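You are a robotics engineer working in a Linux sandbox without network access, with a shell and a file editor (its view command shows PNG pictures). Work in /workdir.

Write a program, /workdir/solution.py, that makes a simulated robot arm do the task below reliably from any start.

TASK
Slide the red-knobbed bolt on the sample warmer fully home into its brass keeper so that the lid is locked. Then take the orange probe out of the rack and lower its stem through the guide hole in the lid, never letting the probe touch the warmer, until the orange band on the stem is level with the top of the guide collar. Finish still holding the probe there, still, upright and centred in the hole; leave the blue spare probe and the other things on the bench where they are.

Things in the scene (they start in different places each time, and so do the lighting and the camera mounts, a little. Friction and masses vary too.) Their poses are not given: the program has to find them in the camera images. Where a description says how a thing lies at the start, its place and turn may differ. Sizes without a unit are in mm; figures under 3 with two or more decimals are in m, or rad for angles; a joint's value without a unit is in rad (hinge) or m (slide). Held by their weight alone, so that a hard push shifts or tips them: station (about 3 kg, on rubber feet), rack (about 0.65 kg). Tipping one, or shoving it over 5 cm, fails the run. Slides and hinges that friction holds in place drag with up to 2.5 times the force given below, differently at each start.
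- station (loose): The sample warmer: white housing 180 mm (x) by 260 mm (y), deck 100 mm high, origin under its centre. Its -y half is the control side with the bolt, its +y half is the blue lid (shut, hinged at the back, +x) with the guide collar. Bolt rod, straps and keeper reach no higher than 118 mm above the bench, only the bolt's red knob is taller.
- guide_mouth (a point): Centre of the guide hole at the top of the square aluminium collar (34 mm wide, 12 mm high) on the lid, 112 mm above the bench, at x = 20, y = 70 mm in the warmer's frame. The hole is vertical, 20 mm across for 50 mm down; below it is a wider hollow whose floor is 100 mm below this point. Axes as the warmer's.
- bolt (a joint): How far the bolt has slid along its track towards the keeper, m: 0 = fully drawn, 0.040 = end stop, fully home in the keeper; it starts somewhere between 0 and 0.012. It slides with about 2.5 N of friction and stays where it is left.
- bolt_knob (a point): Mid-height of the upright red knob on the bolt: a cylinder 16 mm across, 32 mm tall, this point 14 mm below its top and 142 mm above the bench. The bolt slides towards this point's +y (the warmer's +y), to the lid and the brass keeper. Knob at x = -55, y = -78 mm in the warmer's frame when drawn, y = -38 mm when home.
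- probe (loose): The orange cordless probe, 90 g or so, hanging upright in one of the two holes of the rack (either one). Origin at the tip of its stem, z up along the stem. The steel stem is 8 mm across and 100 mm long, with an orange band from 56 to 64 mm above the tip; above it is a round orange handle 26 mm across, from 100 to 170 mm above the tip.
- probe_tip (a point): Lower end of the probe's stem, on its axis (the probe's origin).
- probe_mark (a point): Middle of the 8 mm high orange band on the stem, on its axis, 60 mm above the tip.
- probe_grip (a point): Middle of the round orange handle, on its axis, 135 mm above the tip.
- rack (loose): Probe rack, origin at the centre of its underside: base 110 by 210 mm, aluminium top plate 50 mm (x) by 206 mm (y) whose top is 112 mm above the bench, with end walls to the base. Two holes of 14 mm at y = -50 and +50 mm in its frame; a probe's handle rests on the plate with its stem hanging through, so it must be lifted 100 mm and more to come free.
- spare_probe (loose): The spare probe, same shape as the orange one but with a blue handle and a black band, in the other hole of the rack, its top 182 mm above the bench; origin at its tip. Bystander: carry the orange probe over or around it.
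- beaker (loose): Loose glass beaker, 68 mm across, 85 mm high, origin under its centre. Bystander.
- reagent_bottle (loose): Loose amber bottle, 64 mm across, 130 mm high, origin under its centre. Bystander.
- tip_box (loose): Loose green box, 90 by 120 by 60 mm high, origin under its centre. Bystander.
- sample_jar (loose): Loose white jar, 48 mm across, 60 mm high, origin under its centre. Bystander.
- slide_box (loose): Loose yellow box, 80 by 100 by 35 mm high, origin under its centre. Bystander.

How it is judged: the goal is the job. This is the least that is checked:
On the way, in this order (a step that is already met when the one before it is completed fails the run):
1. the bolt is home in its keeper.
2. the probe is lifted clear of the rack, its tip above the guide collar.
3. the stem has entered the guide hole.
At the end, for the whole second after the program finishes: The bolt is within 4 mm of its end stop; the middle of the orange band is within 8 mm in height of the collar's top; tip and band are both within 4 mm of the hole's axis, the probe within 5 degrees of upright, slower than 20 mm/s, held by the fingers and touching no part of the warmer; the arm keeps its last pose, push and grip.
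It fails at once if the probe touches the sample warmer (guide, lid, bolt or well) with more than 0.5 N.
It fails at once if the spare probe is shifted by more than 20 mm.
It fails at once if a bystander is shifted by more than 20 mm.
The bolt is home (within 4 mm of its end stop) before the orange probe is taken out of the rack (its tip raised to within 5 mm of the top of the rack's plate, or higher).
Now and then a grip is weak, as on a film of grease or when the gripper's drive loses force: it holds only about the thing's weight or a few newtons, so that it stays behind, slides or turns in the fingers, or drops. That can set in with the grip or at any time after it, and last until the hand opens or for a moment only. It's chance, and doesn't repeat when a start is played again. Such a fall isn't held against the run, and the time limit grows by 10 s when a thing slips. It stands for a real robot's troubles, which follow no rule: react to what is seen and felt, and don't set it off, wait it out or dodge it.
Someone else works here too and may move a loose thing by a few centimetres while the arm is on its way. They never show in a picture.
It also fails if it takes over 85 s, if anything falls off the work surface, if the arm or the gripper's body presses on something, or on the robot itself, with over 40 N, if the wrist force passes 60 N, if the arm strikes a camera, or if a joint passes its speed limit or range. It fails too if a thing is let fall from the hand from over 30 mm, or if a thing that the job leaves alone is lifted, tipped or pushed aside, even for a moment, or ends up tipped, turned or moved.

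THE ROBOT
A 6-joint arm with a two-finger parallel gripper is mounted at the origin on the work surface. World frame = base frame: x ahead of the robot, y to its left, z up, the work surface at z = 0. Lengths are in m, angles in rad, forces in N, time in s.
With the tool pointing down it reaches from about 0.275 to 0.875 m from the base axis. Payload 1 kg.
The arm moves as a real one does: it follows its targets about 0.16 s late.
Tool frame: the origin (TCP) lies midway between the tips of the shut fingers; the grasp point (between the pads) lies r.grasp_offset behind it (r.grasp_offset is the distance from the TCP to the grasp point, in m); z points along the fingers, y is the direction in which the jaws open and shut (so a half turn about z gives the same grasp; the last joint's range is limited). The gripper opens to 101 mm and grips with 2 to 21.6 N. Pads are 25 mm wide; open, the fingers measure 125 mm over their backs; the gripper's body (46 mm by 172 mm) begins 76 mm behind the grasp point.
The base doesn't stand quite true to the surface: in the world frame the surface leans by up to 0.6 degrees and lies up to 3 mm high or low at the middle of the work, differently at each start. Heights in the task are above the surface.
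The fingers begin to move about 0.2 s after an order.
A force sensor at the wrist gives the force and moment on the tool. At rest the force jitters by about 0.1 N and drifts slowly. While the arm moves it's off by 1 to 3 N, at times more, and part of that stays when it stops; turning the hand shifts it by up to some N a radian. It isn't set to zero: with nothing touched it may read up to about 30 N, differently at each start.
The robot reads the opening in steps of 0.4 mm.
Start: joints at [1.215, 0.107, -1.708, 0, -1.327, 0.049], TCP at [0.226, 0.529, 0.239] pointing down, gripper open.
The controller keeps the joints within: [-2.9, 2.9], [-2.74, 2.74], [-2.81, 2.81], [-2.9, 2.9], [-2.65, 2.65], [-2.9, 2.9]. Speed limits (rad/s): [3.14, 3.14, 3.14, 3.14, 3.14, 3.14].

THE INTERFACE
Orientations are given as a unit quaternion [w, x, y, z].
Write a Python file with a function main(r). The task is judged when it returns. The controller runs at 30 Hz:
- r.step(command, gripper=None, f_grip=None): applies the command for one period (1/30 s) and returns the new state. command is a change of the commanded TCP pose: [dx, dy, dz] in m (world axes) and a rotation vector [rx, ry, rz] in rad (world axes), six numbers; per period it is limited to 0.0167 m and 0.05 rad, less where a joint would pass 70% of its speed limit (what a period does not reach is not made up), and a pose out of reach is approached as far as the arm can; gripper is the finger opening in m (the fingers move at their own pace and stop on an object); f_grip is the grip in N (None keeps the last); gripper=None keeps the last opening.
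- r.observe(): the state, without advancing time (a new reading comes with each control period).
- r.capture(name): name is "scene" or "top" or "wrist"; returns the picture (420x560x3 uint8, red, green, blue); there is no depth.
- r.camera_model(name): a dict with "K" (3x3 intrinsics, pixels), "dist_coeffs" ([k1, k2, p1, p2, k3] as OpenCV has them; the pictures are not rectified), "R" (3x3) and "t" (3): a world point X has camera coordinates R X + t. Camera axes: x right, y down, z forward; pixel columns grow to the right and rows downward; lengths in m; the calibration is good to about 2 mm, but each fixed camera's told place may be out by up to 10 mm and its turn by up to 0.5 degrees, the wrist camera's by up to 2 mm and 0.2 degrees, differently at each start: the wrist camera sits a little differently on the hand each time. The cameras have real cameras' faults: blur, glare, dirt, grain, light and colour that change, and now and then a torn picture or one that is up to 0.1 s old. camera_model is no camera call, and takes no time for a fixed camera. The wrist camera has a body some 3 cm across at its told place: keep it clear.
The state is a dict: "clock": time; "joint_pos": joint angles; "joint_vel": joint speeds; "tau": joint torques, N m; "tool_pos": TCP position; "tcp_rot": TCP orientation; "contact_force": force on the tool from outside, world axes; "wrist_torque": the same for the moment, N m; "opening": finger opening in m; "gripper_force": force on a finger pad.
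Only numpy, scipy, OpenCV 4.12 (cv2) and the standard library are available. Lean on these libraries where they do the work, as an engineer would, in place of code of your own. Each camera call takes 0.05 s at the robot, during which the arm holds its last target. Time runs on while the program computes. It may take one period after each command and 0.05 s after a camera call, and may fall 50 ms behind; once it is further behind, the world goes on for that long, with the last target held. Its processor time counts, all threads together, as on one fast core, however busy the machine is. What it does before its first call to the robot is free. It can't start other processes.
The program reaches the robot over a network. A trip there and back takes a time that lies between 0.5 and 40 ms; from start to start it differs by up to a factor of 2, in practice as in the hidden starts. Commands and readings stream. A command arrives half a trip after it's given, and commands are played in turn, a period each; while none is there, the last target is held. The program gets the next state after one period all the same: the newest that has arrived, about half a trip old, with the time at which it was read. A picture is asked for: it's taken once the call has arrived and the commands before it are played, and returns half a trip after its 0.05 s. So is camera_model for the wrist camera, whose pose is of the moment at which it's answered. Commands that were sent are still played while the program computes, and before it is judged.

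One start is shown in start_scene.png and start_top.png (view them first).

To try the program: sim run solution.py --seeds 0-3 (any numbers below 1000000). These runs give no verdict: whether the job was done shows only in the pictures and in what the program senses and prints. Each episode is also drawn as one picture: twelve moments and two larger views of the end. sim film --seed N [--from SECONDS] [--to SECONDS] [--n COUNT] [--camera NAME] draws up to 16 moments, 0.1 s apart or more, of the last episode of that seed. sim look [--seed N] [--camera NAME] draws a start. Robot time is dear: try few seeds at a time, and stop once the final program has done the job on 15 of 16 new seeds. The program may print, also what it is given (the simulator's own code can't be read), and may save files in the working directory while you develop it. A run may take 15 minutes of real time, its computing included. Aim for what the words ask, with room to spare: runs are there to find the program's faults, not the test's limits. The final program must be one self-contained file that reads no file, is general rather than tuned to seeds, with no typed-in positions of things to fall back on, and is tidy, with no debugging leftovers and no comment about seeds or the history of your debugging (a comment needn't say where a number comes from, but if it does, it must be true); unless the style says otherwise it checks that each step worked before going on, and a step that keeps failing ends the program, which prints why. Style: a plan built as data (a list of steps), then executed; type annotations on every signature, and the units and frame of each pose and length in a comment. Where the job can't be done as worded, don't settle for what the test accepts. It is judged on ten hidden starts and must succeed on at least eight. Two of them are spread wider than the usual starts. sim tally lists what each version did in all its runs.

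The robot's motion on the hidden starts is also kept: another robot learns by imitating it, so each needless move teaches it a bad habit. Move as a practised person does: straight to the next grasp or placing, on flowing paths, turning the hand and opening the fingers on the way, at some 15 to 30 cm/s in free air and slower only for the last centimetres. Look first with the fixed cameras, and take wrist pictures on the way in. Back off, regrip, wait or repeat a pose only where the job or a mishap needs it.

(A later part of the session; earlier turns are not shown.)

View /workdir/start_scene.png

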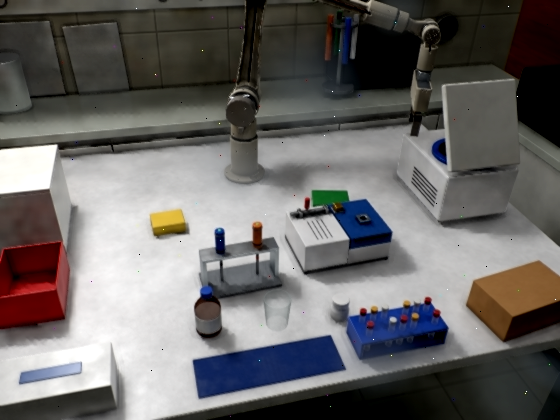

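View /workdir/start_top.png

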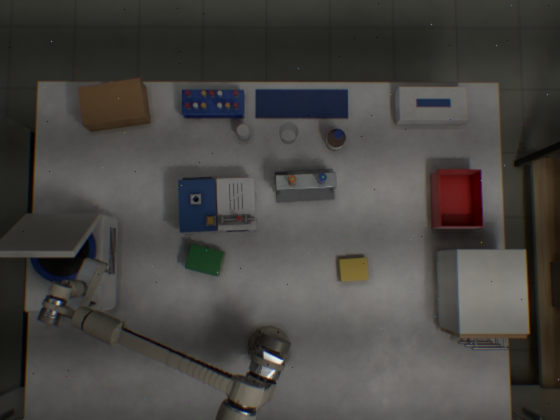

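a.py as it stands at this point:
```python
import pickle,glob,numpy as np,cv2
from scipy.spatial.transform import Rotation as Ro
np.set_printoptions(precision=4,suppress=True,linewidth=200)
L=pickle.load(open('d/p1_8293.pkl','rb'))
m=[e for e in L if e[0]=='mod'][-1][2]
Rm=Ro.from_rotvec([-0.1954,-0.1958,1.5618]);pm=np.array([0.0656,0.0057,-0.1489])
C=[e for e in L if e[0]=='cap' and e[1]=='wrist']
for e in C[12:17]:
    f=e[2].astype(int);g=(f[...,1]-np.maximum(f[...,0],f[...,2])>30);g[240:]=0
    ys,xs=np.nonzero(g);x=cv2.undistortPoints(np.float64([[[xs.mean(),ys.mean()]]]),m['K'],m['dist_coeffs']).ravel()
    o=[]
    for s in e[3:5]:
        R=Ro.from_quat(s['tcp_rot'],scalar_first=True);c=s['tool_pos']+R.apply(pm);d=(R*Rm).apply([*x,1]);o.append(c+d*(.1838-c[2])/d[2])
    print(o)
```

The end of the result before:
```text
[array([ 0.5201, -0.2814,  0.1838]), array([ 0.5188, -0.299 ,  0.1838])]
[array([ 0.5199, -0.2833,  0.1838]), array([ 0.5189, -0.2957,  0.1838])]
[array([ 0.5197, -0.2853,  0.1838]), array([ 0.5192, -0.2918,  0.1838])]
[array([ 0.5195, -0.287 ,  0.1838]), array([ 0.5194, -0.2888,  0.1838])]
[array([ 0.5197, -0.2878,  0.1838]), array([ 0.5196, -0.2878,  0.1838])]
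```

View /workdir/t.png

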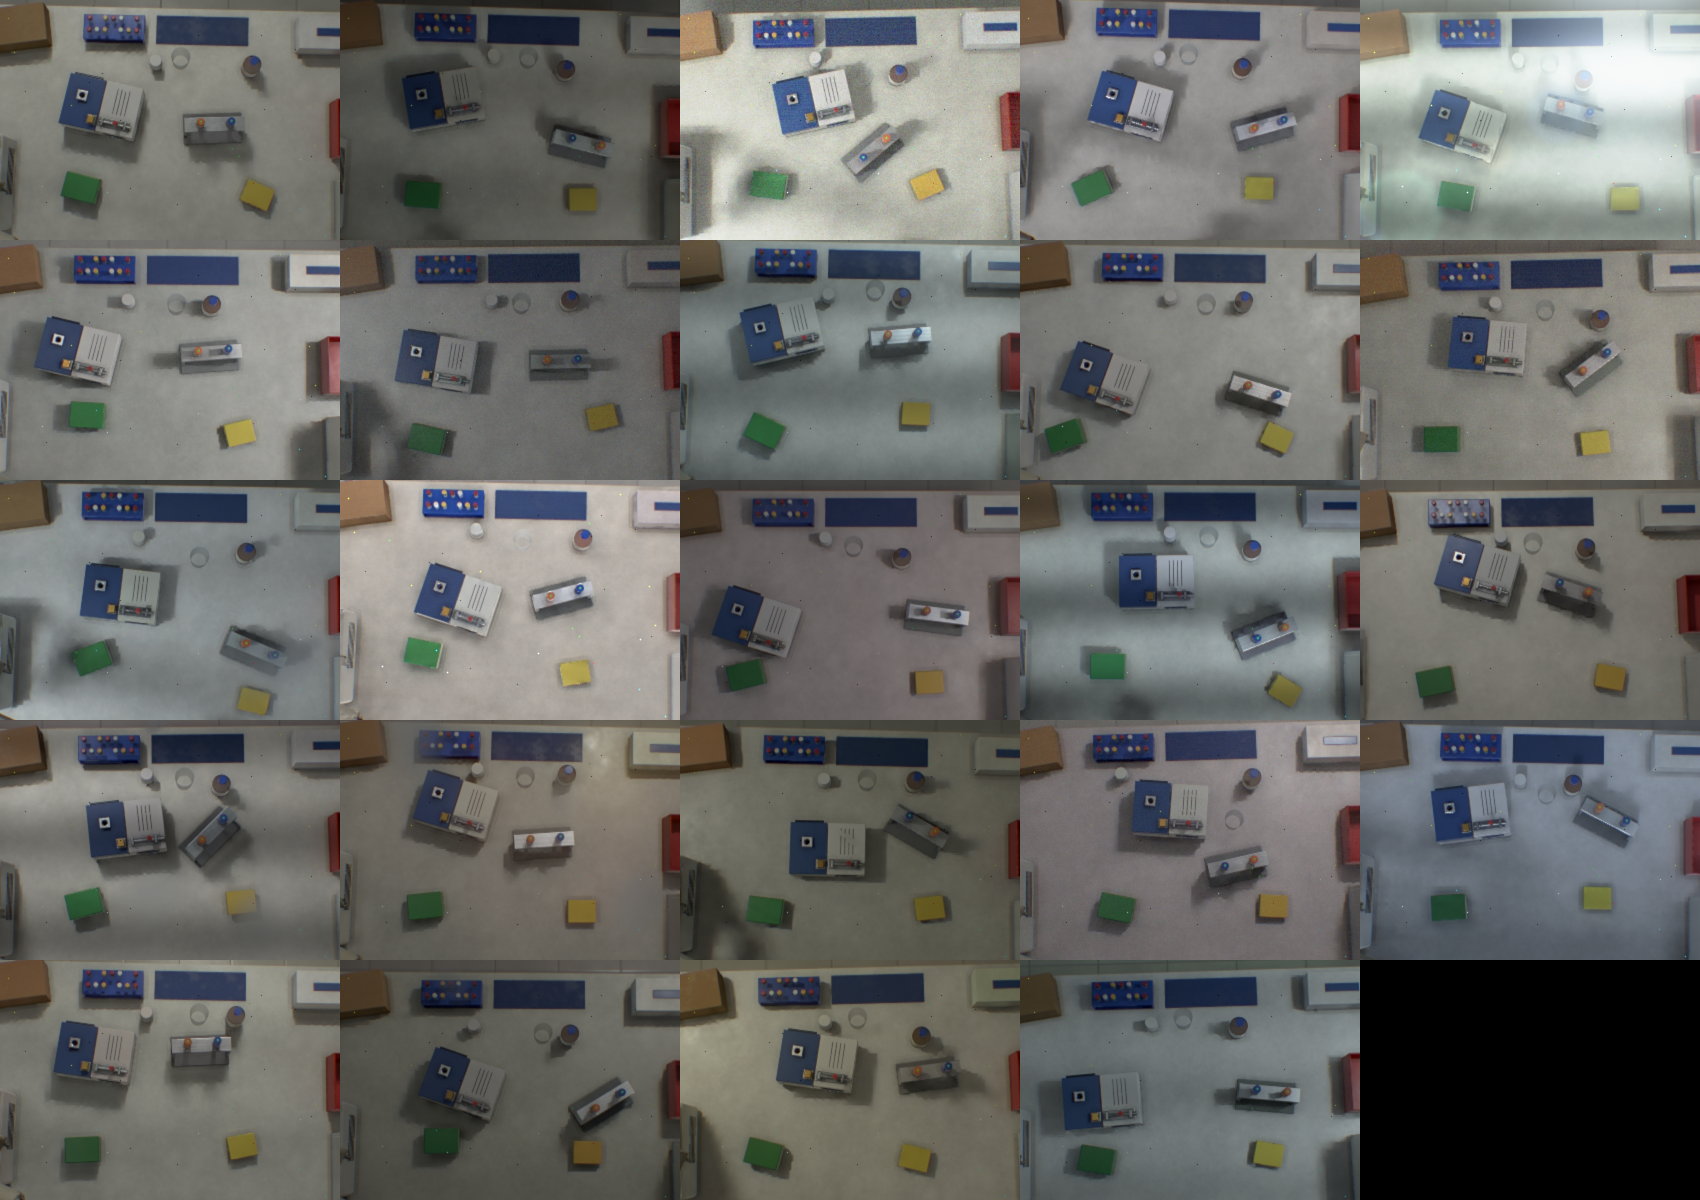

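```bash
cd /workdir; cat > part1.py <<'E'
"""Lock the sample warmer's bolt, then hold the orange probe in the lid's guide hole.

Lengths are in m, angles in rad, forces in N and times in s.  Frames:
  world   the robot's base, z up
  tool    origin at the TCP, z along the fingers, y the way the jaws open
  warmer  origin under the housing's centre, z up, +y towards the lid
  probe   origin at the tip of the stem, z along the stem towards the handle
"""
from __future__ import annotations

from collections import deque
from dataclasses import dataclass
from typing import Any, Callable

import cv2
import numpy as np
from scipy import ndimage
from scipy.optimize import least_squares
from scipy.spatial.transform import Rotation

Array = np.ndarray
UP = np.array([0.0, 0.0, 1.0])

# The warmer: m, warmer frame.
DECK_Z = 0.100
LID_X = (-0.090, 0.090)
LID_Y = (0.002, 0.130)
MOUTH = np.array([0.020, 0.070, 0.112])
COLLAR_HALF = 0.017
HOLE_RADIUS = 0.010
KEEPER = np.array([-0.055, 0.022, 0.110])
KNOB_DRAWN = np.array([-0.055, -0.078, 0.142])
KNOB_RADIUS = 0.008
KNOB_TOP_Z = 0.156
BOLT_TRAVEL = 0.040

# The probe: m, heights in the probe frame.
STEM_RADIUS = 0.004
HANDLE_RADIUS = 0.013
BAND_Z = 0.060
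HANDLE_Z = 0.100
GRIP_Z = 0.128
CAP_Z = 0.170

# The rack: m, heights above the bench.
RACK_TOP_Z = 0.112
RACKED_TIP_Z = RACK_TOP_Z - HANDLE_Z
HOLE_SPACING = 0.100


class StepFailed(Exception):
    """A step's own check found that it did not work."""


# ---------------------------------------------------------------- geometry

def norm(vector: Array) -> float:
    return float(np.linalg.norm(vector))


def unit(vectors: Array) -> Array:
    return vectors / np.linalg.norm(vectors, axis=-1, keepdims=True)


def about_z(angle: float) -> Rotation:
    return Rotation.from_rotvec(angle * UP)


@dataclass(frozen=True)
class Pose:
    """A frame given in a parent frame (the world, unless said otherwise)."""
    pos: Array  # m, parent frame
    rot: Rotation

    def apply(self, points: Array) -> Array:
        """Points (m) of this frame, in the parent frame."""
        return self.rot.apply(points) + self.pos

    def inverse(self) -> Pose:
        return Pose(-self.rot.inv().apply(self.pos), self.rot.inv())

    def shifted(self, offset: Array) -> Pose:
        """This frame moved by offset (m, parent frame)."""
        return Pose(self.pos + offset, self.rot)

    def towards(self, other: Pose, share: float) -> Pose:
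        turn = Rotation.from_rotvec(share * (other.rot * self.rot.inv()).as_rotvec())
        return Pose(self.pos + share * (other.pos - self.pos), turn * self.rot)

    def __mul__(self, other: Pose) -> Pose:
        return Pose(self.apply(other.pos), self.rot * other.rot)


@dataclass(frozen=True)
class Probe:
    """Where the probe is, in the world or in the tool frame."""
    tip: Array  # m
    axis: Array  # unit vector from the tip to the handle

    def at(self, height: float) -> Array:
        """The point (m) on the axis that lies height (m) from the tip."""
        return self.tip + height * self.axis

    def carried_by(self, pose: Pose) -> Probe:
        return Probe(pose.apply(self.tip), pose.rot.apply(self.axis))


# ---------------------------------------------------------------- pictures

class View:
    """A white-balanced picture and the camera that took it."""

    def __init__(self, picture: Array, model: dict[str, Any], pose: Pose) -> None:
        self.matrix = np.asarray(model["K"], float)
        self.distortion = np.asarray(model["dist_coeffs"], float)
        self.pose = pose  # camera frame in the world, m
        coarse = picture[::8, ::8].reshape(-1, 3) + 1.0
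        level = coarse.mean(axis=1)
        grey = (np.ptp(coarse, axis=1) < 0.35 * level) & (level > 40)
        tint = np.median(coarse[grey] / level[grey, None], axis=0) if grey.any() else np.ones(3)
        self.rgb = cv2.medianBlur(picture, 3) / tint.astype(np.float32)
        self.clear = np.ones(picture.shape[:2], np.float32)  # 0 where the hand hides the scene

    def project(self, points: Array) -> Array:
        """Pixels of points (m, world)."""
        local = (points - self.pose.pos) @ self.pose.rot.as_matrix()
        flat = np.clip(local[..., :2] / np.maximum(local[..., 2:], 1e-3), -3.0, 3.0)
        r2 = np.minimum((flat ** 2).sum(axis=-1, keepdims=True), 1.5)
        k1, k2, p1, p2, k3 = self.distortion
        skew = np.array([p2, p1])
        gain = 1 + r2 * (k1 + r2 * (k2 + r2 * k3)) + 2 * (flat @ skew)[..., None]
        return (flat * gain + r2 * skew) * np.diag(self.matrix)[:2] + self.matrix[:2, 2]

    def ray(self, pixel: Array) -> Array:
        """Unit direction (world) of a pixel's line of sight."""
        flat = cv2.undistortPoints(np.array([[pixel]], float), self.matrix, self.distortion)
        return self.pose.rot.apply(unit(np.append(flat.ravel(), 1.0)))

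    def on_level(self, pixel: Array, z: float) -> Array:
        """The point (m, world) at height z (m, world) that a pixel shows."""
        ray = self.ray(pixel)
        return self.pose.pos + ray * (z - self.pose.pos[2]) / ray[2]

    def scale(self, point: Array) -> float:
        """Pixels per m at a point (m, world)."""
        return float(self.matrix[0, 0] / self.pose.inverse().apply(point)[2])

    def sample(self, layer: Array, grid: Array) -> Array:
        """A picture layer's values on a 2-D grid of points (m, world); 0 outside the picture."""
        return cv2.remap(layer, self.project(grid).astype(np.float32), None, cv2.INTER_LINEAR)

    def hide_box(self, frame: Pose, low: tuple[float, ...], high: tuple[float, ...]) -> None:
        """Mark what lies behind a box, with corners low and high (m, in frame), as hidden."""
        corners = np.stack(np.meshgrid(*zip(low, high)), axis=-1).reshape(-1, 3)
        outline = cv2.convexHull(self.project(frame.apply(corners)).round().astype(np.int32))
        cv2.fillConvexPoly(self.clear, outline, 0.0)


def camera_pose(model: dict[str, Any]) -> Pose:
    """The camera frame in the world (m)."""
    return Pose(np.asarray(model["t"], float), Rotation.from_matrix(model["R"])).inverse()


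def blueness(rgb: Array) -> Array:
    red, green, blue = np.moveaxis(rgb, -1, 0)
    return (blue - (2 * red + green) / 3) / (blue + red + 20)


def orangeness(rgb: Array) -> Array:
    red, green, blue = np.moveaxis(rgb, -1, 0)
    return np.minimum(red - green, 3 * (green - blue)) / (red + 20)


def redness(rgb: Array) -> Array:
    red, green, blue = np.moveaxis(rgb, -1, 0)
    return (red - green - 2 * np.abs(green - blue)) / (red + 20)


def greenness(rgb: Array) -> Array:
    red, green, blue = np.moveaxis(rgb, -1, 0)
    return (green - np.maximum(red, blue)) / (green + 20)


def blobs(mask: Array, min_area: float) -> list[tuple[Array, int]]:
    """Centre (pixel) and area (pixels) of each patch of a mask."""
    _, _, stats, centres = cv2.connectedComponentsWithStats(mask.astype(np.uint8))
    areas = stats[:, cv2.CC_STAT_AREA]
    return [(centres[i], int(areas[i])) for i in np.flatnonzero(areas >= min_area) if i > 0]


def level_grid(centre: Array, reach: float, cell: float) -> Array:
    """A level square grid (m) out to reach (m) around centre (m), indexed by x, then y."""
    count = round(reach / cell)
    ticks = np.arange(-count, count + 1) * cell
    x, y = np.meshgrid(ticks, ticks, indexing="ij")
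    return np.stack([x, y, np.zeros_like(x)], axis=-1) + centre


def falling_edges(view: View, measure: Callable[[Array], Array], points: Array, normals: Array,
                  reach: float) -> tuple[Array, Array]:
    """Find where a colour measure falls most steeply along each normal from each point (m, world).

    Returns the distances (m, within +-reach) and the sizes of the falls, 0 where hidden.
    """
    stride = 0.5 / view.scale(points.mean(axis=0))  # m: half a pixel
    count = max(round(reach / stride), 6)
    offsets = np.arange(-count, count + 1) * stride
    grid = points[:, None] + offsets[:, None] * normals[:, None]
    profile = measure(view.sample(view.rgb, grid))
    fall = -ndimage.gaussian_filter1d(profile, 1.6, axis=1, order=1, mode="nearest")
    rows, best = np.arange(len(points)), fall[:, 3:-3].argmax(axis=1) + 3
    before, peak, after = (fall[rows, best + k] for k in (-1, 0, 1))
    fraction = np.clip(0.5 * (after - before) / np.maximum(2 * peak - before - after, 1e-9), -1, 1)
    seen = view.sample(view.clear, grid).min(axis=1) > 0.9
    return offsets[best] + fraction * stride, seen * (profile[rows, best - 3] - profile[rows, best + 3])


# ---------------------------------------------------------------- finding the warmer

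def match_lid(view: View, centre: Array, reach: float, yaws: Array, cell: float) -> tuple[Pose, float]:
    """Match the lid's blue shape within reach (m) of centre (m, world) on a grid of cell (m).

    Returns the warmer's pose (m, world) and a score that is 1 for a whole, perfect lid.
    """
    extent = 0.135  # m: half the template's side
    middle = np.array([0.0, np.mean(LID_Y), DECK_Z])  # m, warmer frame
    grid = level_grid(centre, reach + extent, cell)
    evidence = np.clip((blueness(view.sample(view.rgb, grid)) - 0.09) / 0.06, -1, 1)
    evidence *= view.sample(view.clear, grid)
    patch = level_grid(np.zeros(3), extent, cell)
    matches = []
    for yaw in yaws:
        local = patch @ about_z(yaw).as_matrix()
        outside = (np.abs(local[..., :2]) - [LID_X[1], np.ptp(LID_Y) / 2]).max(axis=-1)
        template = np.select([outside < 0, outside < 0.02], [1.0, -0.7]).astype(np.float32)
        for fitting in (MOUTH, KEEPER):
            template[np.abs(local + middle - fitting)[..., :2].max(axis=-1) < COLLAR_HALF] = -2.0
        _, score, _, (col, row) = cv2.minMaxLoc(cv2.matchTemplate(evidence, template, cv2.TM_CCORR))
        found = grid[row + len(patch) // 2, col + len(patch) // 2]
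        matches.append((Pose(found - about_z(yaw).apply(middle), about_z(yaw)),
                        score / np.abs(template).sum()))
    return max(matches, key=lambda match: match[1])


def rectangle(centre: Array, half: tuple[float, float], count: int) -> tuple[Array, Array]:
    """Points (m) and outward normals along a level rectangle with half sides half (m)."""
    normals = np.repeat([[1.0, 0, 0], [-1.0, 0, 0], [0, 1.0, 0], [0, -1.0, 0]], count, axis=0)
    along = np.tile(np.linspace(-0.85, 0.85, count), 4)[:, None] * np.cross(UP, normals)
    return centre + (normals + along) * [*half, 0.0], normals


def fit_warmer(view: View, guess: Pose) -> Pose | None:
    """Fit the edges of lid, collar and hole; guess and result are warmer poses (m, world)."""
    angles = np.linspace(0, 2 * np.pi, 32, endpoint=False)
    spokes = np.stack([np.cos(angles), np.sin(angles), 0 * angles], axis=-1)
    lid = rectangle(np.array([0.0, np.mean(LID_Y), DECK_Z]), (LID_X[1], np.ptp(LID_Y) / 2), 16)
    collar = rectangle(MOUTH, (COLLAR_HALF, COLLAR_HALF), 8)
    hole = (MOUTH + HOLE_RADIUS * spokes, -spokes)
    points, normals = (np.vstack(parts) for parts in zip(lid, collar, hole))  # m, warmer frame
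    on_lid = np.arange(len(points)) < len(lid[0])
    on_hole = np.arange(len(points)) >= len(points) - len(spokes)

    def brightness(rgb: Array) -> Array:
        return rgb[..., 0] / (np.percentile(rgb[..., 0], 90) + 20)

    pose = guess
    for reach in (0.008, 0.004):  # m
        at, out = pose.apply(points), pose.rot.apply(normals)
        offset, fall = map(np.concatenate, zip(
            falling_edges(view, blueness, at[on_lid], out[on_lid], reach),
            falling_edges(view, brightness, at[~on_lid], out[~on_lid], reach)))
        # Where a side wall faces the camera, its foot is easily taken for its top edge.
        wall_shows = (unit(view.pose.pos - at) * out).sum(axis=1) > 0.04
        used = (fall > np.where(on_lid, 0.05, 0.15)) & (on_hole | ~wall_shows)
        if (used & ~on_lid).sum() < 20:
            return None
        edge = view.project(at + offset[:, None] * out)[used]
        along = view.project(at + 1e-3 * np.cross(UP, out))[used] - view.project(at)[used]
        across = unit(along[:, ::-1] * [1, -1])

        def misfit(change: Array) -> Array:
            """Pixels by which each edge is missed, and a weak pull to the guessed height."""
            trial = Pose(pose.pos + change[:3], about_z(change[3]) * pose.rot)
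            missed = ((view.project(trial.apply(points[used])) - edge) * across).sum(axis=1)
            return np.append(missed, (trial.pos[2] - guess.pos[2]) / 0.01)

        fit = least_squares(misfit, np.zeros(4), loss="soft_l1", f_scale=0.4,
                            x_scale=[1e-3, 1e-3, 1e-3, 1e-2], ftol=1e-3, max_nfev=15)
        pose = Pose(pose.pos + fit.x[:3], about_z(fit.x[3]) * pose.rot)
    agrees = np.abs(fit.fun[:-1]) < 1.5
    if agrees[~on_lid[used]].mean() < 0.7 or agrees[on_lid[used]].sum() < 12:
        return None
    return pose


def see_warmer(view: View, last: Pose) -> Pose | None:
    """The warmer's pose (m, world) in a wrist picture, up to some cm from where it last was."""
    yaws = last.rot.as_rotvec()[2] + np.radians(np.arange(-20, 21, 4))
    rough, score = match_lid(view, last.apply(np.array([0.0, np.mean(LID_Y), DECK_Z])), 0.08, yaws, 0.004)
    return fit_warmer(view, rough) if score > 0.25 else None


def see_bolt(view: View, warmer: Pose) -> float | None:
    """How far the bolt has slid (m), from its red knob."""
    for pixel, _ in sorted(blobs(redness(view.rgb) > 0.25, 60), key=lambda blob: -blob[1]):
        knob = warmer.inverse().apply(view.on_level(pixel, warmer.pos[2] + KNOB_TOP_Z - 0.003))
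        aside, slid = (knob - KNOB_DRAWN)[:2]  # m, warmer frame
        if abs(aside) < 0.012 and -0.01 < slid < BOLT_TRAVEL + 0.01:
            return float(slid)
    return None


# ---------------------------------------------------------------- finding the probe

def handle_spots(view: View, layer: Array, z: float) -> list[tuple[Array, float]]:
    """Place (m, world, at height z) and contrast of handle-sized spots in a fixed camera's layer."""
    smooth = cv2.GaussianBlur(layer, (0, 0), 1.8)
    contrast = cv2.morphologyEx(smooth, cv2.MORPH_TOPHAT, np.ones((17, 17), np.uint8))
    peaks = (contrast == cv2.dilate(contrast, np.ones((13, 13), np.uint8))) & (contrast > 0.02)
    spots = []
    for row, col in np.argwhere(peaks)[np.argsort(-contrast[peaks])[:80]]:
        top, left = max(row - 16, 0), max(col - 7, 0)
        moments = cv2.moments(np.maximum(contrast[top:row + 17, left:col + 8] - contrast[row, col] / 2, 0))
        pixel = np.array([moments["m10"], moments["m01"]]) / moments["m00"] + [left, top]
        place = view.on_level(pixel, z)
        if place[0] > 0 and 0.25 < norm(place[:2]) < 0.9:
            spots.append((place, float(contrast[row, col])))
    return spots


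def racked_pairs(view: View) -> list[tuple[Array, float]]:
    """Tip (m, world) and score of each orange spot that has a blue one a rack's hole away."""
    middle = (HANDLE_Z + CAP_Z) / 2  # m, probe frame
    blue = handle_spots(view, np.maximum(blueness(view.rgb), 0), RACKED_TIP_Z + middle)
    pairs = []
    for place, contrast in handle_spots(view, np.maximum(orangeness(view.rgb), 0), RACKED_TIP_Z + middle):
        partner = max((strength * np.exp(-((norm(place - other) - HOLE_SPACING) / 0.018) ** 2)
                       for other, strength in blue), default=0.0)
        around = view.sample(view.rgb, level_grid(place, 0.04, 0.01))
        pairs.append((place - middle * UP, np.sqrt(contrast * partner) * (blueness(around) < 0.12).mean() ** 4))
    return pairs


def find_racked_probe(top: View, scene: View) -> Probe | None:
    """The orange probe (m, world) in the rack; a place that both fixed cameras show counts most."""
    from_top, from_scene = racked_pairs(top), racked_pairs(scene)
    agreed = [(tip, score + other_score + 4 * np.sqrt(score * other_score))
              for tip, score in from_top for other, other_score in from_scene if norm(tip - other) < 0.06]
    tip, score = max(agreed + from_top + from_scene, key=lambda pair: pair[1], default=(None, 0.0))
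    return Probe(tip, UP) if score > 0.08 else None


def fit_cap(view: View, pixel: Array, centre: Array, axis: Array) -> Array | None:
    """The centre (m, world) of the handle's top, from its green lamp's pixel and its rim's size.

    centre (m, world) is a first guess on the lamp's line of sight, axis the probe's (world).
    """
    ray = view.ray(pixel)
    side = unit(np.cross(axis, ray + 1e-6))
    angles = np.radians(np.linspace(-95, 95, 39))[:, None]
    spokes = np.cos(angles) * np.cross(side, axis) + np.sin(angles) * side  # the far half of the rim
    if np.median(orangeness(view.sample(view.rgb, (centre + 0.6 * HANDLE_RADIUS * spokes)[None]))) < 0.08:
        return None
    for reach in (0.005, 0.002):  # m
        offset, fall = falling_edges(view, orangeness, centre + HANDLE_RADIUS * spokes, spokes, reach)
        if (fall > 0.05).sum() < 12:
            return None
        radius = HANDLE_RADIUS + np.median(offset[fall > 0.05])
        centre = view.pose.pos + ray * norm(centre - view.pose.pos) * HANDLE_RADIUS / radius
    return centre


def see_cap(view: View, expected: Probe, reach: float) -> Array | None:
    """The centre (m, world) of the orange handle's top, within reach (m) of where it is expected."""
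    cap = expected.at(CAP_Z)
    lamp_area = np.pi * (0.0035 * view.scale(cap)) ** 2  # pixels
    lamps = [(pixel, view.on_level(pixel, cap[2]))
             for pixel, area in blobs(greenness(view.rgb) > 0.08, 0.2 * lamp_area) if area < 3 * lamp_area]
    for pixel, place in sorted(lamps, key=lambda lamp: norm(lamp[1] - cap))[:6]:
        if norm(place - cap) < reach and (centre := fit_cap(view, pixel, place, expected.axis)) is not None:
            return centre
    return None
E
cat > t1.py <<'E'
import pickle,time,glob
from part1 import *
cv2.setNumThreads(1)
np.set_printoptions(precision=4,suppress=True,linewidth=200)
L=pickle.load(open('d/p1_8293.pkl','rb'))
M={e[1]:e[2] for e in L if e[0]=='mod'}
O=[]
for s in range(1,31):
    im={n:cv2.imread(f'looks/{n}_{s}.png') for n in ['top','scene']}
    t=time.time()
    V={n:View(im[n][...,::-1].copy(),M[n],camera_pose(M[n])) for n in im}
    w,sc=match_lid(V['top'],np.array([.5,0,.1]),.5,np.radians(np.arange(-180,180,6)),.006)
    t1=time.time()
    p=find_racked_probe(V['top'],V['scene']);t2=time.time()
    w2,sc2=match_lid(V['scene'],np.array([.5,0,.1]),.5,np.radians(np.arange(-180,180,6)),.006)
    print(s,w.pos,round(w.rot.as_rotvec()[2],2),round(sc,2),'|',w2.pos-w.pos,round(w2.rot.as_rotvec()[2],2),round(sc2,2),[np.sort([x[1] for x in racked_pairs(V[n])])[::-1][:2] for n in V],round(t1-t,3),round(t2-t1,3))
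    o=im['top']
    for P in [w.apply(MOUTH),w.apply(KNOB_DRAWN),p.at(.135)]:cv2.circle(o,V['top'].project(P).round().astype(int),8,(0,255,0),1)
    O.append(o[100:300,130:410])
cv2.imwrite('t.png',np.vstack([np.hstack(O[i:i+6]) for i in range(0,30,6)]))
mount=Pose(np.array([0.0656,0.0057,-0.1489]),Rotation.from_rotvec([-0.1954,-0.1958,1.5618]))
tp=lambda s:Pose(s['tool_pos'],Rotation.from_quat(s['tcp_rot'],scalar_first=True))
for e in L:
    if e[0]=='cap' and e[1]=='top': w,_=match_lid(View(e[2],M['top'],camera_pose(M['top'])),np.array([.5,0,.1]),.5,np.radians(np.arange(-180,180,6)),.006)
    if e[0]=='cap' and e[1]=='wrist':
        t=time.time();T=tp(e[3]).towards(tp(e[4]),.4);v=View(e[2],M['wrist'],T*mount)
        for sg in (-1,1):v.hide_box(T,(-.015,sg*.028,-.07),(.015,sg*.048,.002))
        v.hide_box(T,(-.026,-.1,-.11),(.026,.1,-.085))
        t0=time.time();f=see_warmer(v,w);t1=time.time();b=f and see_bolt(v,f);t2=time.time()
        c=see_cap(v,Probe(np.array([.524,-.289,.012]),UP),.1)
        print(T.pos,f and (f.apply(MOUTH),round(f.rot.as_rotvec()[2],4)),b,c,np.diff([t,t0,t1,t2,time.time()]))
E
python3 t1.py
```

View /workdir/t.png

```text
1 [0.5564 0.2852 0.    ] 0.31 0.87 | [-0.03   0.024  0.   ] 0.31 0.63 [array([0.2145, 0.1213]), array([0.4536, 0.092 ])] 0.068 0.052
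2 [0.5996 0.1352 0.    ] -0.31 0.86 | [-0.066  0.042  0.   ] -0.31 0.78 [array([0.262 , 0.1847]), array([0.3977, 0.2014])] 0.059 0.049
3 [0.638 0.012 0.   ] 0.0 0.89 | [-0.0591  0.0604  0.    ] 0.1 0.73 [array([0.2475, 0.1078]), array([0.5707, 0.1763])] 0.055 0.047
4 [0.6416 0.0392 0.    ] -0.31 0.89 | [-0.018  0.024  0.   ] -0.31 0.66 [array([0.2179, 0.1227]), array([0.1857, 0.0524])] 0.055 0.048
5 [0.5883 0.1514 0.    ] -0.21 0.84 | [-0.042  0.012  0.   ] -0.21 0.67 [array([0.2475, 0.1153]), array([0.5501, 0.5384])] 0.056 0.046
6 [0.4991 0.2224 0.    ] -0.1 0.88 | [-0.036  0.006  0.   ] -0.1 0.65 [array([0.2272, 0.1588]), array([0.4369, 0.0492])] 0.054 0.052
7 [0.5883 0.1994 0.    ] -0.21 0.89 | [-0.072  0.078  0.   ] -0.21 0.6 [array([0.2341, 0.1416]), array([0.5399, 0.2469])] 0.055 0.048
8 [0.6217 0.1934 0.    ] 0.21 0.83 | [-0.0248  0.0169  0.    ] 0.1 0.61 [array([0.227 , 0.1902]), array([0.4198, 0.1218])] 0.055 0.047
9 [0.6037 0.0854 0.    ] 0.21 0.89 | [-0.024  0.006  0.   ] 0.21 0.66 [array([0.2371, 0.1038]), array([0.5669, 0.0649])] 0.057 0.047
10 [0.5876 0.1652 0.    ] -0.31 0.86 | [-0.0953  0.0282  0.    ] -0.21 0.67 [array([0.2265, 0.1633]), array([0.5577, 0.0603])] 0.055 0.048
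11 [0.5216 0.1952 0.    ] -0.31 0.89 | [-0.024  0.042  0.   ] -0.31 0.63 [array([0.0626, 0.0608]), array([0.5481, 0.0458])] 0.055 0.039
12 [0.5763 0.2834 0.    ] -0.21 0.85 | [-0.018  0.018  0.   ] -0.21 0.66 [array([0.2303, 0.1287]), array([0.5351, 0.1409])] 0.054 0.045
13 [0.5343 0.2174 0.    ] -0.21 0.86 | [-0.03   0.018  0.   ] -0.21 0.66 [array([0.2388, 0.123 ]), array([0.5971, 0.1477])] 0.055 0.047
14 [0.6457 0.1994 0.    ] 0.21 0.85 | [-0.072  0.012  0.   ] 0.21 0.65 [array([0.1891, 0.1075]), array([0.5756, 0.2391])] 0.054 0.045
15 [0.4796 0.2552 0.    ] -0.31 0.89 | [-0.048  0.03   0.   ] -0.31 0.68 [array([0.2309, 0.1282]), array([0.6108, 0.0437])] 0.052 0.042
16 [0.5891 0.1084 0.    ] -0.1 0.89 | [-0.024  0.042  0.   ] -0.1 0.66 [array([0.2397, 0.147 ]), array([0.1816, 0.0888])] 0.052 0.045
17 [0.5591 0.1324 0.    ] -0.1 0.89 | [-0.042  0.036  0.   ] -0.1 0.71 [array([0.1652, 0.1266]), array([0.476 , 0.0193])] 0.053 0.042
18 [0.5396 0.1412 0.    ] -0.31 0.86 | [-0.06   0.054  0.   ] -0.31 0.64 [array([0.2439, 0.1374]), array([0.1657, 0.15  ])] 0.051 0.045
19 [0.4676 0.2852 0.    ] -0.31 0.86 | [-0.006  0.     0.   ] -0.31 0.65 [array([0.1769, 0.0958]), array([0.5479, 0.0652])] 0.053 0.044
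20 [0.602 0.078 0.   ] 0.0 0.84 | [-0.0531  0.0004  0.    ] 0.1 0.67 [array([0.2424, 0.0959]), array([0.4515, 0.4472])] 0.054 0.049
21 [0.6416 0.1412 0.    ] -0.31 0.82 | [-0.048  0.006  0.   ] -0.31 0.64 [array([0.2433, 0.1107]), array([0.4271, 0.0393])] 0.056 0.043
22 [0.5849 0.1144 0.    ] 0.1 0.87 | [-0.018  0.036  0.   ] 0.1 0.74 [array([0.2519, 0.139 ]), array([0.507 , 0.1944])] 0.053 0.048
23 [0.6596 0.1472 0.    ] -0.31 0.87 | [0.   0.03 0.  ] -0.31 0.65 [array([0.1728, 0.1541]), array([0.617 , 0.2214])] 0.054 0.048
24 [0.506 0.042 0.   ] 0.0 0.85 | [-0.0309  0.0364  0.    ] -0.1 0.62 [array([0.252 , 0.1273]), array([0.5745, 0.0594])] 0.056 0.049
25 [0.6431 0.0304 0.    ] -0.1 0.87 | [-0.018  0.018  0.   ] -0.1 0.63 [array([0.2267, 0.1186]), array([0.5654, 0.0392])] 0.053 0.044
26 [0.6389 0.1684 0.    ] 0.1 0.84 | [-0.042  0.054  0.   ] 0.1 0.62 [array([0.2198, 0.0915]), array([0.4707, 0.052 ])] 0.053 0.042
27 [0.6371 0.2224 0.    ] -0.1 0.85 | [-0.0248  0.0431  0.    ] -0.21 0.66 [array([0.2389, 0.1357]), array([0.4186, 0.4021])] 0.054 0.043
28 [0.5276 0.1292 0.    ] -0.31 0.85 | [0.006 0.024 0.   ] -0.31 0.65 [array([0.228 , 0.1019]), array([0.5189, 0.1956])] 0.052 0.044
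29 [0.6071 0.0784 0.    ] -0.1 0.84 | [-0.0068  0.0431  0.    ] -0.21 0.72 [array([0.2508, 0.1581]), array([0.4008, 0.097 ])] 0.053 0.04
30 [0.4709 0.2704 0.    ] 0.1 0.84 | [0.024 0.    0.   ] 0.1 0.66 [array([0.2305, 0.1558]), array([0.5688, 0.2911])] 0.052 0.043
[0.2235 0.5228 0.2309] None None None [0.0027 0.0174 0.     0.0013]
[0.3118 0.2738 0.2498] None None None [0.0024 0.0188 0.     0.0015]
[0.3634 0.2074 0.2489] None None None [0.0025 0.0195 0.     0.0015]
[0.4063 0.1535 0.2487] (array([0.5387, 0.2363, 0.1164]), np.float64(-0.3423)) 0.005022773908735498 None [0.0025 0.0333 0.0012 0.0011]
[0.4268 0.1294 0.2493] (array([0.5384, 0.2356, 0.1188]), np.float64(-0.3445)) 0.005715525684182196 None [0.0025 0.0272 0.0011 0.001 ]
[0.4294 0.1266 0.2495] (array([0.5387, 0.2353, 0.119 ]), np.float64(-0.3447)) 0.005821943438651764 None [0.0024 0.0274 0.0011 0.0011]
[0.4298 0.1267 0.1801] None None None [0.0024 0.0275 0.     0.0014]
[0.5494 0.2354 0.299 ] (array([0.5381, 0.2357, 0.1177]), np.float64(-0.3411)) 0.011310161490480572 None [0.0024 0.0251 0.0013 0.0013]
[0.5497 0.2356 0.2499] (array([0.5386, 0.2353, 0.1168]), np.float64(-0.3339)) 0.012266569746301956 None [0.0025 0.0261 0.0011 0.0011]
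[0.5421 0.0719 0.2564] (array([0.5386, 0.237 , 0.1175]), np.float64(-0.3509)) 0.0036377056182708006 None [0.0026 0.0277 0.0012 0.0011]
[ 0.5381 -0.0098  0.2593] None None None [0.0026 0.0178 0.     0.0018]
[ 0.5334 -0.0936  0.262 ] None None None [0.0026 0.0172 0.     0.0019]
[ 0.5302 -0.1699  0.2648] None None [ 0.5117 -0.2987  0.158 ] [0.0025 0.018  0.     0.0027]
[ 0.5275 -0.2306  0.2671] None None [ 0.5135 -0.2909  0.1632] [0.0026 0.0172 0.     0.0027]
[ 0.5255 -0.2692  0.2686] None None [ 0.5146 -0.2874  0.1663] [0.0025 0.0174 0.     0.0025]
[ 0.5247 -0.2862  0.2693] None None [ 0.5149 -0.2858  0.1667] [0.0025 0.0168 0.     0.0025]
[ 0.5245 -0.2894  0.2695] None None [ 0.5146 -0.2854  0.1661] [0.0025 0.0168 0.     0.0032]
[ 0.5247 -0.2896  0.21  ] None None [ 0.5122 -0.2851  0.1646] [0.0027 0.0169 0.     0.0027]
[ 0.525  -0.2898  0.1354] None None None [0.0024 0.0164 0.     0.0025]
```

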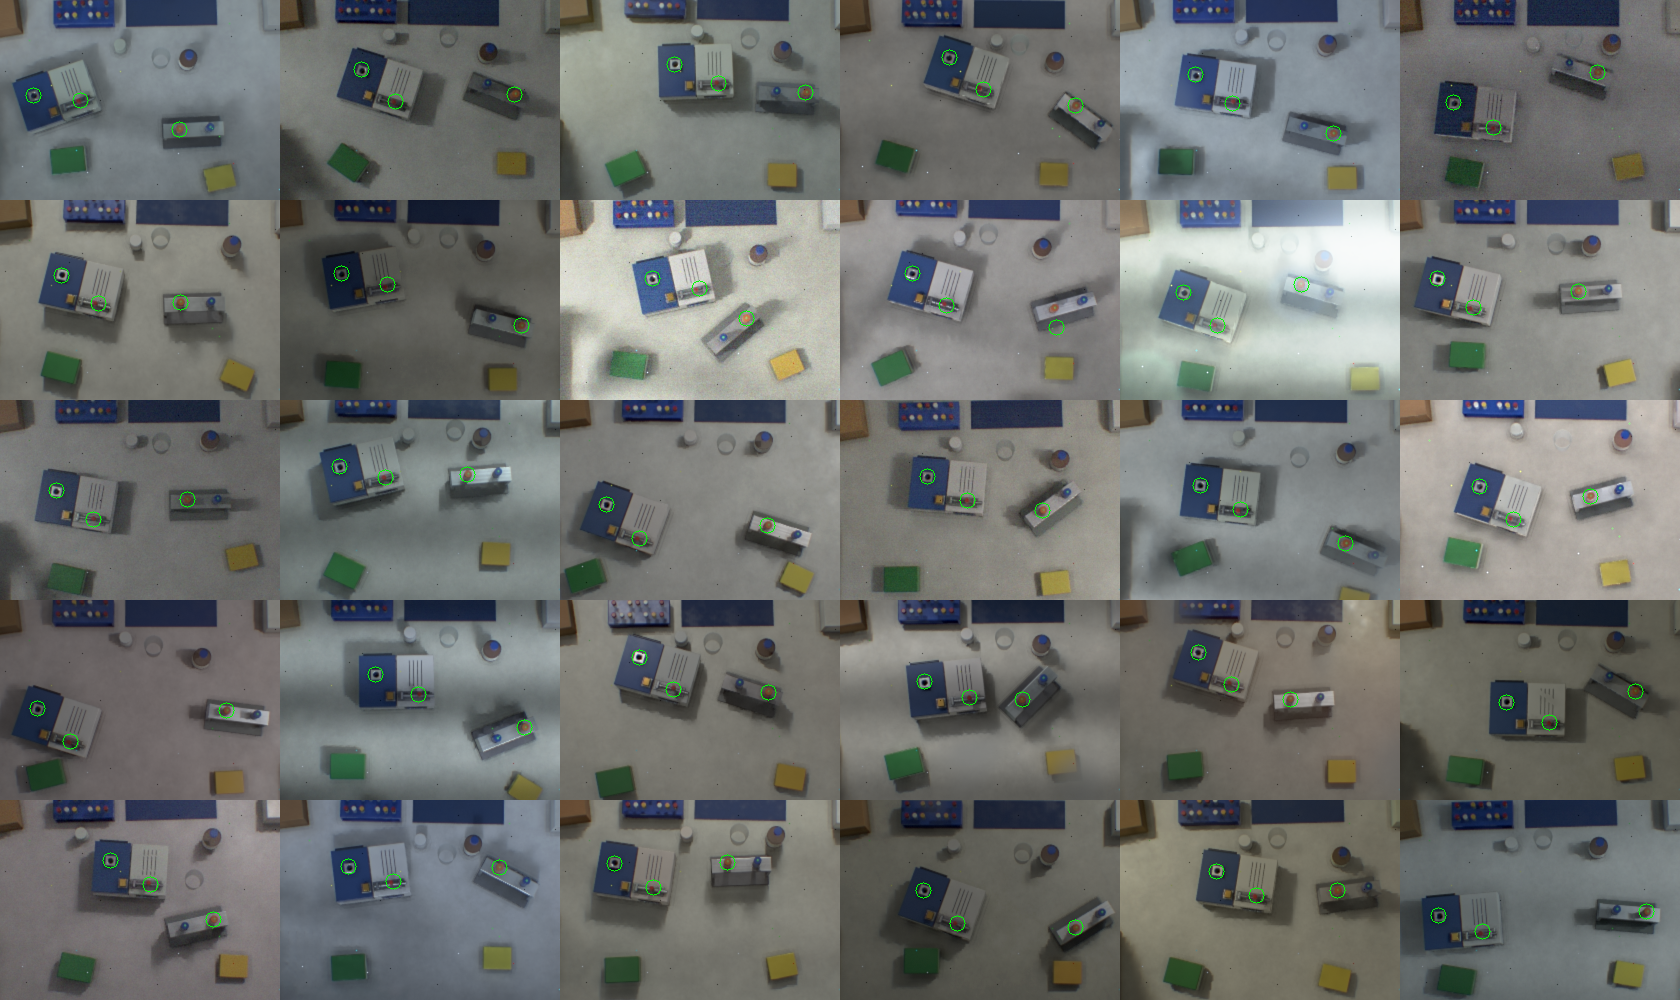

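```bash
cd /workdir; cat > part2.py <<'E'


# ---------------------------------------------------------------- the arm

PERIOD = 1 / 30  # s
FAST = 0.28  # m/s, in free air
ACCELERATION = 0.7  # m/s^2
TURN_RATE = 1.2  # rad/s
EXPOSURE_AGE = 0.05  # s from a picture's exposure to the state that is read after it
PATH_STEP = 0.001  # m between the points of a path


def bezier(*controls: Array) -> Array:
    """Points (m) of the Bezier curve with these control points (m)."""
    share = np.linspace(0, 1, 200)[:, None]
    points = np.array(controls)[:, None]
    while len(points) > 1:
        points = (1 - share) * points[:-1] + share * points[1:]
    return points[0]


def tool_pose(state: dict[str, Any]) -> Pose:
    """The measured tool frame in the world (m)."""
    return Pose(np.array(state["tool_pos"]), Rotation.from_quat(state["tcp_rot"], scalar_first=True))


def pointing_down(yaw: float) -> Rotation:
    """The tool's orientation (world) with its x axis at yaw (rad, about the world's z)."""
    return about_z(yaw) * Rotation.from_rotvec([np.pi, 0.0, 0.0])


class Arm:
    """Follows smooth paths, which can be bent to a new goal on the way, and takes pictures."""

    def __init__(self, robot: Any) -> None:
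        self.robot = robot
        self.wrist_model = robot.camera_model("wrist")
        self.state = robot.observe()
        self.mount = self.pose.inverse() * camera_pose(self.wrist_model)  # m, tool frame
        self.target = self.pose  # commanded TCP: m, world
        self.goal = self.target  # end of the path: m, world
        self.opening: float | None = None  # commanded, m
        self.speed = 0.0  # commanded, m/s
        self.speeds = (FAST, 0.0)  # m/s: along the path and at its end
        self.set_path(np.array([self.target.pos] * 2))

    @property
    def pose(self) -> Pose:
        return tool_pose(self.state)

    @property
    def force(self) -> Array:
        """N, world axes, with the sensor's unknown offset."""
        return np.array(self.state["contact_force"])

    def command(self, target: Pose) -> None:
        """Spend one period on the way to target (m, world)."""
        turn = (target.rot * self.target.rot.inv()).as_rotvec()
        self.state = self.robot.step(np.append(target.pos - self.target.pos, turn), self.opening, GRIP_FORCE)
        self.target = target

    def wait(self, seconds: float, done: Callable[[], bool] = bool) -> None:
        for _ in range(round(seconds / PERIOD)):
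            if done():
                return
            self.command(self.target)

    def set_path(self, points: Array) -> None:
        """Take points (m, world) as the path, with speed limits for its bends and its end."""
        marks = np.append(0.0, np.cumsum(np.linalg.norm(np.diff(points, axis=0), axis=1) + 1e-9))
        self.marks = np.linspace(0.0, marks[-1], int(marks[-1] / PATH_STEP) + 3)  # m along the path
        self.path = np.stack([np.interp(self.marks, marks, axis) for axis in points.T], axis=1)
        bend = np.linalg.norm(np.diff(self.path, 2, axis=0), axis=1) / self.marks[1] ** 2  # 1/m
        squares = np.clip(ACCELERATION / (np.pad(bend, 1) + 1e-9), 0.03 ** 2, self.speeds[0] ** 2)
        squares[-1] = self.speeds[1] ** 2
        braking = 2 * ACCELERATION * self.marks
        self.limits = np.minimum.accumulate((squares + braking)[::-1])[::-1] - braking  # (m/s)^2
        self.done = 0.0  # m along the path

    def plan(self, goal: Pose, via: tuple[Array, ...] = (), speed: float = FAST, end_speed: float = 0.0) -> None:
        """Lay a curve to goal (m, world) with control points via (m, world); speeds in m/s."""
        self.goal, self.speeds = goal, (speed, end_speed)
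        self.set_path(bezier(self.target.pos, *via, goal.pos))

    def retarget(self, goal: Pose) -> None:
        """Bend the rest of the path so that it ends at goal (m, world)."""
        share = np.linspace(0, 1, 200)
        rest = self.point_at(self.done + share * (self.marks[-1] - self.done))
        self.set_path(rest + np.outer(share ** 2 * (3 - 2 * share), goal.pos - self.goal.pos))
        self.goal = goal

    def point_at(self, distance: float | Array) -> Array:
        """The point (m, world) at distance (m) along the path."""
        return np.stack([np.interp(distance, self.marks, axis) for axis in self.path.T], axis=-1)

    def run(self, leave: float = 0.0, stop: Callable[[], bool] = bool) -> bool:
        """Follow the path until leave (m) of it is left; False if stop() ended it sooner."""
        while True:
            left = self.marks[-1] - self.done
            turn = (self.goal.rot * self.target.rot.inv()).magnitude()
            if left <= leave + 1e-9 and (leave > 0 or turn < 1e-6):
                return True
            if stop():
                return False
            limit = np.sqrt(max(np.interp(self.done + self.speed * PERIOD / 2, self.marks, self.limits), 1e-4))
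            self.speed = min(self.speed + ACCELERATION * PERIOD, limit)
            stride = min(self.speed * PERIOD, left)
            self.done += stride
            share = min(1 - (1 - stride / left) ** 2 if left > 1e-9 else 1.0, TURN_RATE * PERIOD / (turn + 1e-9))
            self.command(Pose(self.point_at(self.done), self.target.towards(self.goal, share).rot))

    def move(self, goal: Pose, speed: float, end_speed: float = 0.0, stop: Callable[[], bool] = bool) -> bool:
        """Go straight to goal (m, world) at speed (m/s); False if stop() ended it sooner."""
        self.plan(goal, (), speed, end_speed)
        return self.run(stop=stop)

    def settle(self, within: float = 0.002) -> None:
        """Let the TCP catch up to within (m) of its target."""
        self.speed = 0.0
        self.wait(0.4, lambda: norm(self.pose.pos - self.target.pos) < within)

    def fixed_view(self, name: str) -> View:
        model = self.robot.camera_model(name)
        return View(self.robot.capture(name), model, camera_pose(model))

    def wrist_view(self) -> View:
        """A wrist picture, with the camera's pose at its exposure and the hand masked out."""
        before = self.robot.observe()
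        picture = self.robot.capture("wrist")
        self.state = self.robot.observe()
        elapsed = max(self.state["clock"] - before["clock"], EXPOSURE_AGE)
        tool = self.pose.towards(tool_pose(before), EXPOSURE_AGE / elapsed)
        view = View(picture, self.wrist_model, tool * self.mount)
        pad = self.state["opening"] / 2  # m, tool frame
        for side in (-1, 1):
            view.hide_box(tool, (-0.015, side * (pad - 0.002), -0.075), (0.015, side * (pad + 0.018), 0.002))
        view.hide_box(tool, (-0.023, -0.086, -0.100), (0.023, 0.086, -0.090))
        return view
E
cat > part3.py <<'E'
GRIP_FORCE=21.6
TAG='a'
def main(r):
    cv2.setNumThreads(1)
    np.set_printoptions(precision=4,suppress=True)
    arm=Arm(r)
    arm.target=Pose(np.array([.226,.529,.239]),pointing_down(1.166))
    top,scene=arm.fixed_view('top'),arm.fixed_view('scene')
    w,_=match_lid(top,np.array([.5,0,.1]),.5,np.radians(np.arange(-180,180,6)),.006)
    p=find_racked_probe(top,scene)
    arm.opening=.06
    def at(slid,z): return Pose(w.apply([-.055,-.078+slid+.022,z]),pointing_down(w.rot.as_rotvec()[2]))
    g=at(-.01,.17)
    arm.plan(g,(arm.target.pos+[0,-.15,.02],g.pos+.12*UP),end_speed=.1)
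    for leave in (.07,.015):
        arm.run(leave);v=arm.wrist_view();f=see_warmer(v,w);w=f or w;print(arm.pose.pos,f and w.apply(MOUTH),see_bolt(v,w));arm.retarget(at(-.01,.17))
    arm.run()
    arm.plan(at(0,.134),(at(-.01,.134).pos,),.1,.05);arm.run()
    arm.move(at(.035,.134),.05,.012)
    arm.move(at(.044,.134),.012);arm.wait(.3)
    v=arm.wrist_view();f=see_warmer(v,w);print(arm.pose.pos,f and f.apply(MOUTH),see_bolt(v,w))
    arm.move(at(.034,.165),.15,.15)
    rot=arm.target.rot
    def gate(): return Pose(p.at(CAP_Z+.02),rot)
    arm.plan(gate(),(arm.target.pos+.12*UP,gate().pos+.1*UP),end_speed=.1)
    for leave in (.08,.015):
        arm.run(leave);v=arm.wrist_view();c=see_cap(v,p,.1);c=v.on_level(v.project(c),.183);p=Probe(c-.171*UP,UP);print(arm.pose.pos,c);arm.retarget(gate())
    arm.run();arm.move(Pose(p.at(GRIP_Z-.0115),rot),.12);arm.opening=0.;arm.wait(.8);arm.wrist_view()
    h=p.carried_by(arm.pose.inverse())
    arm.plan(arm.target.shifted(.125*UP),(),.15,.15);arm.run(.03);arm.wrist_view();arm.run()
    def over(z): return Pose(w.apply(MOUTH)+z*UP-rot.apply(h.tip),rot)
    arm.plan(over(.018),(arm.target.pos+.12*UP,over(.018).pos+.1*UP))
    for leave in (.08,0):
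        arm.run(leave)
        if not leave: arm.settle()
        v=arm.wrist_view();f=see_warmer(v,w);w=f or w;print(arm.pose.pos,f and w.apply(MOUTH));arm.retarget(over(.018))
    arm.run();arm.move(over(-.06),.06);arm.settle();arm.wrist_view()
E
cat part1.py part2.py part3.py rec.py > run.py; sim run run.py --seeds 1-3
```

```text
seed 1: ran (8.02 s, 0.11 s of it while the program computed)
  peaks (forces smoothed over 0.04 s; joint_speed as a share of its limit): {'wrist_N': 9.94, 'joint_speed': 0.19}
  printed:
    [0.4707 0.2594 0.232 ] [0.5533 0.3695 0.1122] 0.0074340824352386176
    [0.5165 0.2264 0.1935] [0.5541 0.369  0.1138] 0.005553655780032321
    [0.5102 0.262  0.1353] None 0.040572329453229375
    Traceback (most recent call last):
      File "/workdir/run.py", line 574, in main
        try: _main(w)
             ~~~~~^^^
      File "/workdir/run.py", line 547, in main
        arm.run(leave);v=arm.wrist_view();c=see_cap(v,p,.1);c=v.on_level(v.project(c),.183);p=Probe(c-.171*UP,UP);print(arm.pose.pos,c);arm.retarget(gate())
                                                                         ~~~~~~~~~^^^
      File "/workdir/run.py", line 126, in project
        local = (points - self.pose.pos) @ self.pose.rot.as_matrix()
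                 ~~~~~~~^~~~~~~~~~~~~~~
    TypeError: unsupported operand type(s) for -: 'NoneType' and 'float'
    
    /workdir/d/a_8117.pkl
seed 2: ran (16.93 s, 0.1 s of it while the program computed)
  peaks (forces smoothed over 0.04 s; joint_speed as a share of its limit): {'wrist_N': 2.91, 'joint_speed': 0.25}; upsets: ['station was moved 19 mm at 2.9 s']
  printed:
    [0.4807 0.1382 0.2296] [0.624  0.2026 0.1091] 0.005951850279825879
    [0.5127 0.1008 0.1951] [0.6239 0.2003 0.1123] 0.00765817603729628
    [0.5291 0.1425 0.1338] None None
    [ 0.5537 -0.2461  0.2559] [ 0.5459 -0.3392  0.183 ]
    [ 0.5496 -0.3212  0.2254] [ 0.5433 -0.3188  0.183 ]
    [0.6132 0.1238 0.3065] [0.6402 0.1947 0.1125]
    [0.642  0.1933 0.2477] [0.6399 0.1915 0.1138]
    /workdir/d/a_4205.pkl
seed 3: ran (16.3 s, 0.11 s of it while the program computed)
  peaks (forces smoothed over 0.04 s; joint_speed as a share of its limit): {'wrist_N': 10.67, 'joint_speed': 0.2}; upsets: ['station was moved 25 mm at 2.4 s']
  printed:
    [0.532  0.0133 0.2256] [0.6183 0.1408 0.1116] 0.0073835567889977555
    [ 0.5549 -0.0062  0.1961] [0.6182 0.1413 0.1116] 0.006305959650369633
    [0.5493 0.0479 0.1337] None 0.038521142755828526
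    [ 0.5401 -0.2692  0.2575] [ 0.5342 -0.3275  0.183 ]
    [ 0.5371 -0.3202  0.2274] [ 0.5345 -0.3267  0.183 ]
    [0.6065 0.0686 0.307 ] [0.6178 0.1439 0.1125]
    [0.6193 0.1417 0.2475] [0.6177 0.1408 0.1137]
    /workdir/d/a_7284.pkl
seed 1 drawn, picture: /workdir/pics/film_6_1.png
seed 2 drawn, picture: /workdir/pics/film_6_2.png
seed 3 drawn, picture: /workdir/pics/film_6_3.png
3 run
```

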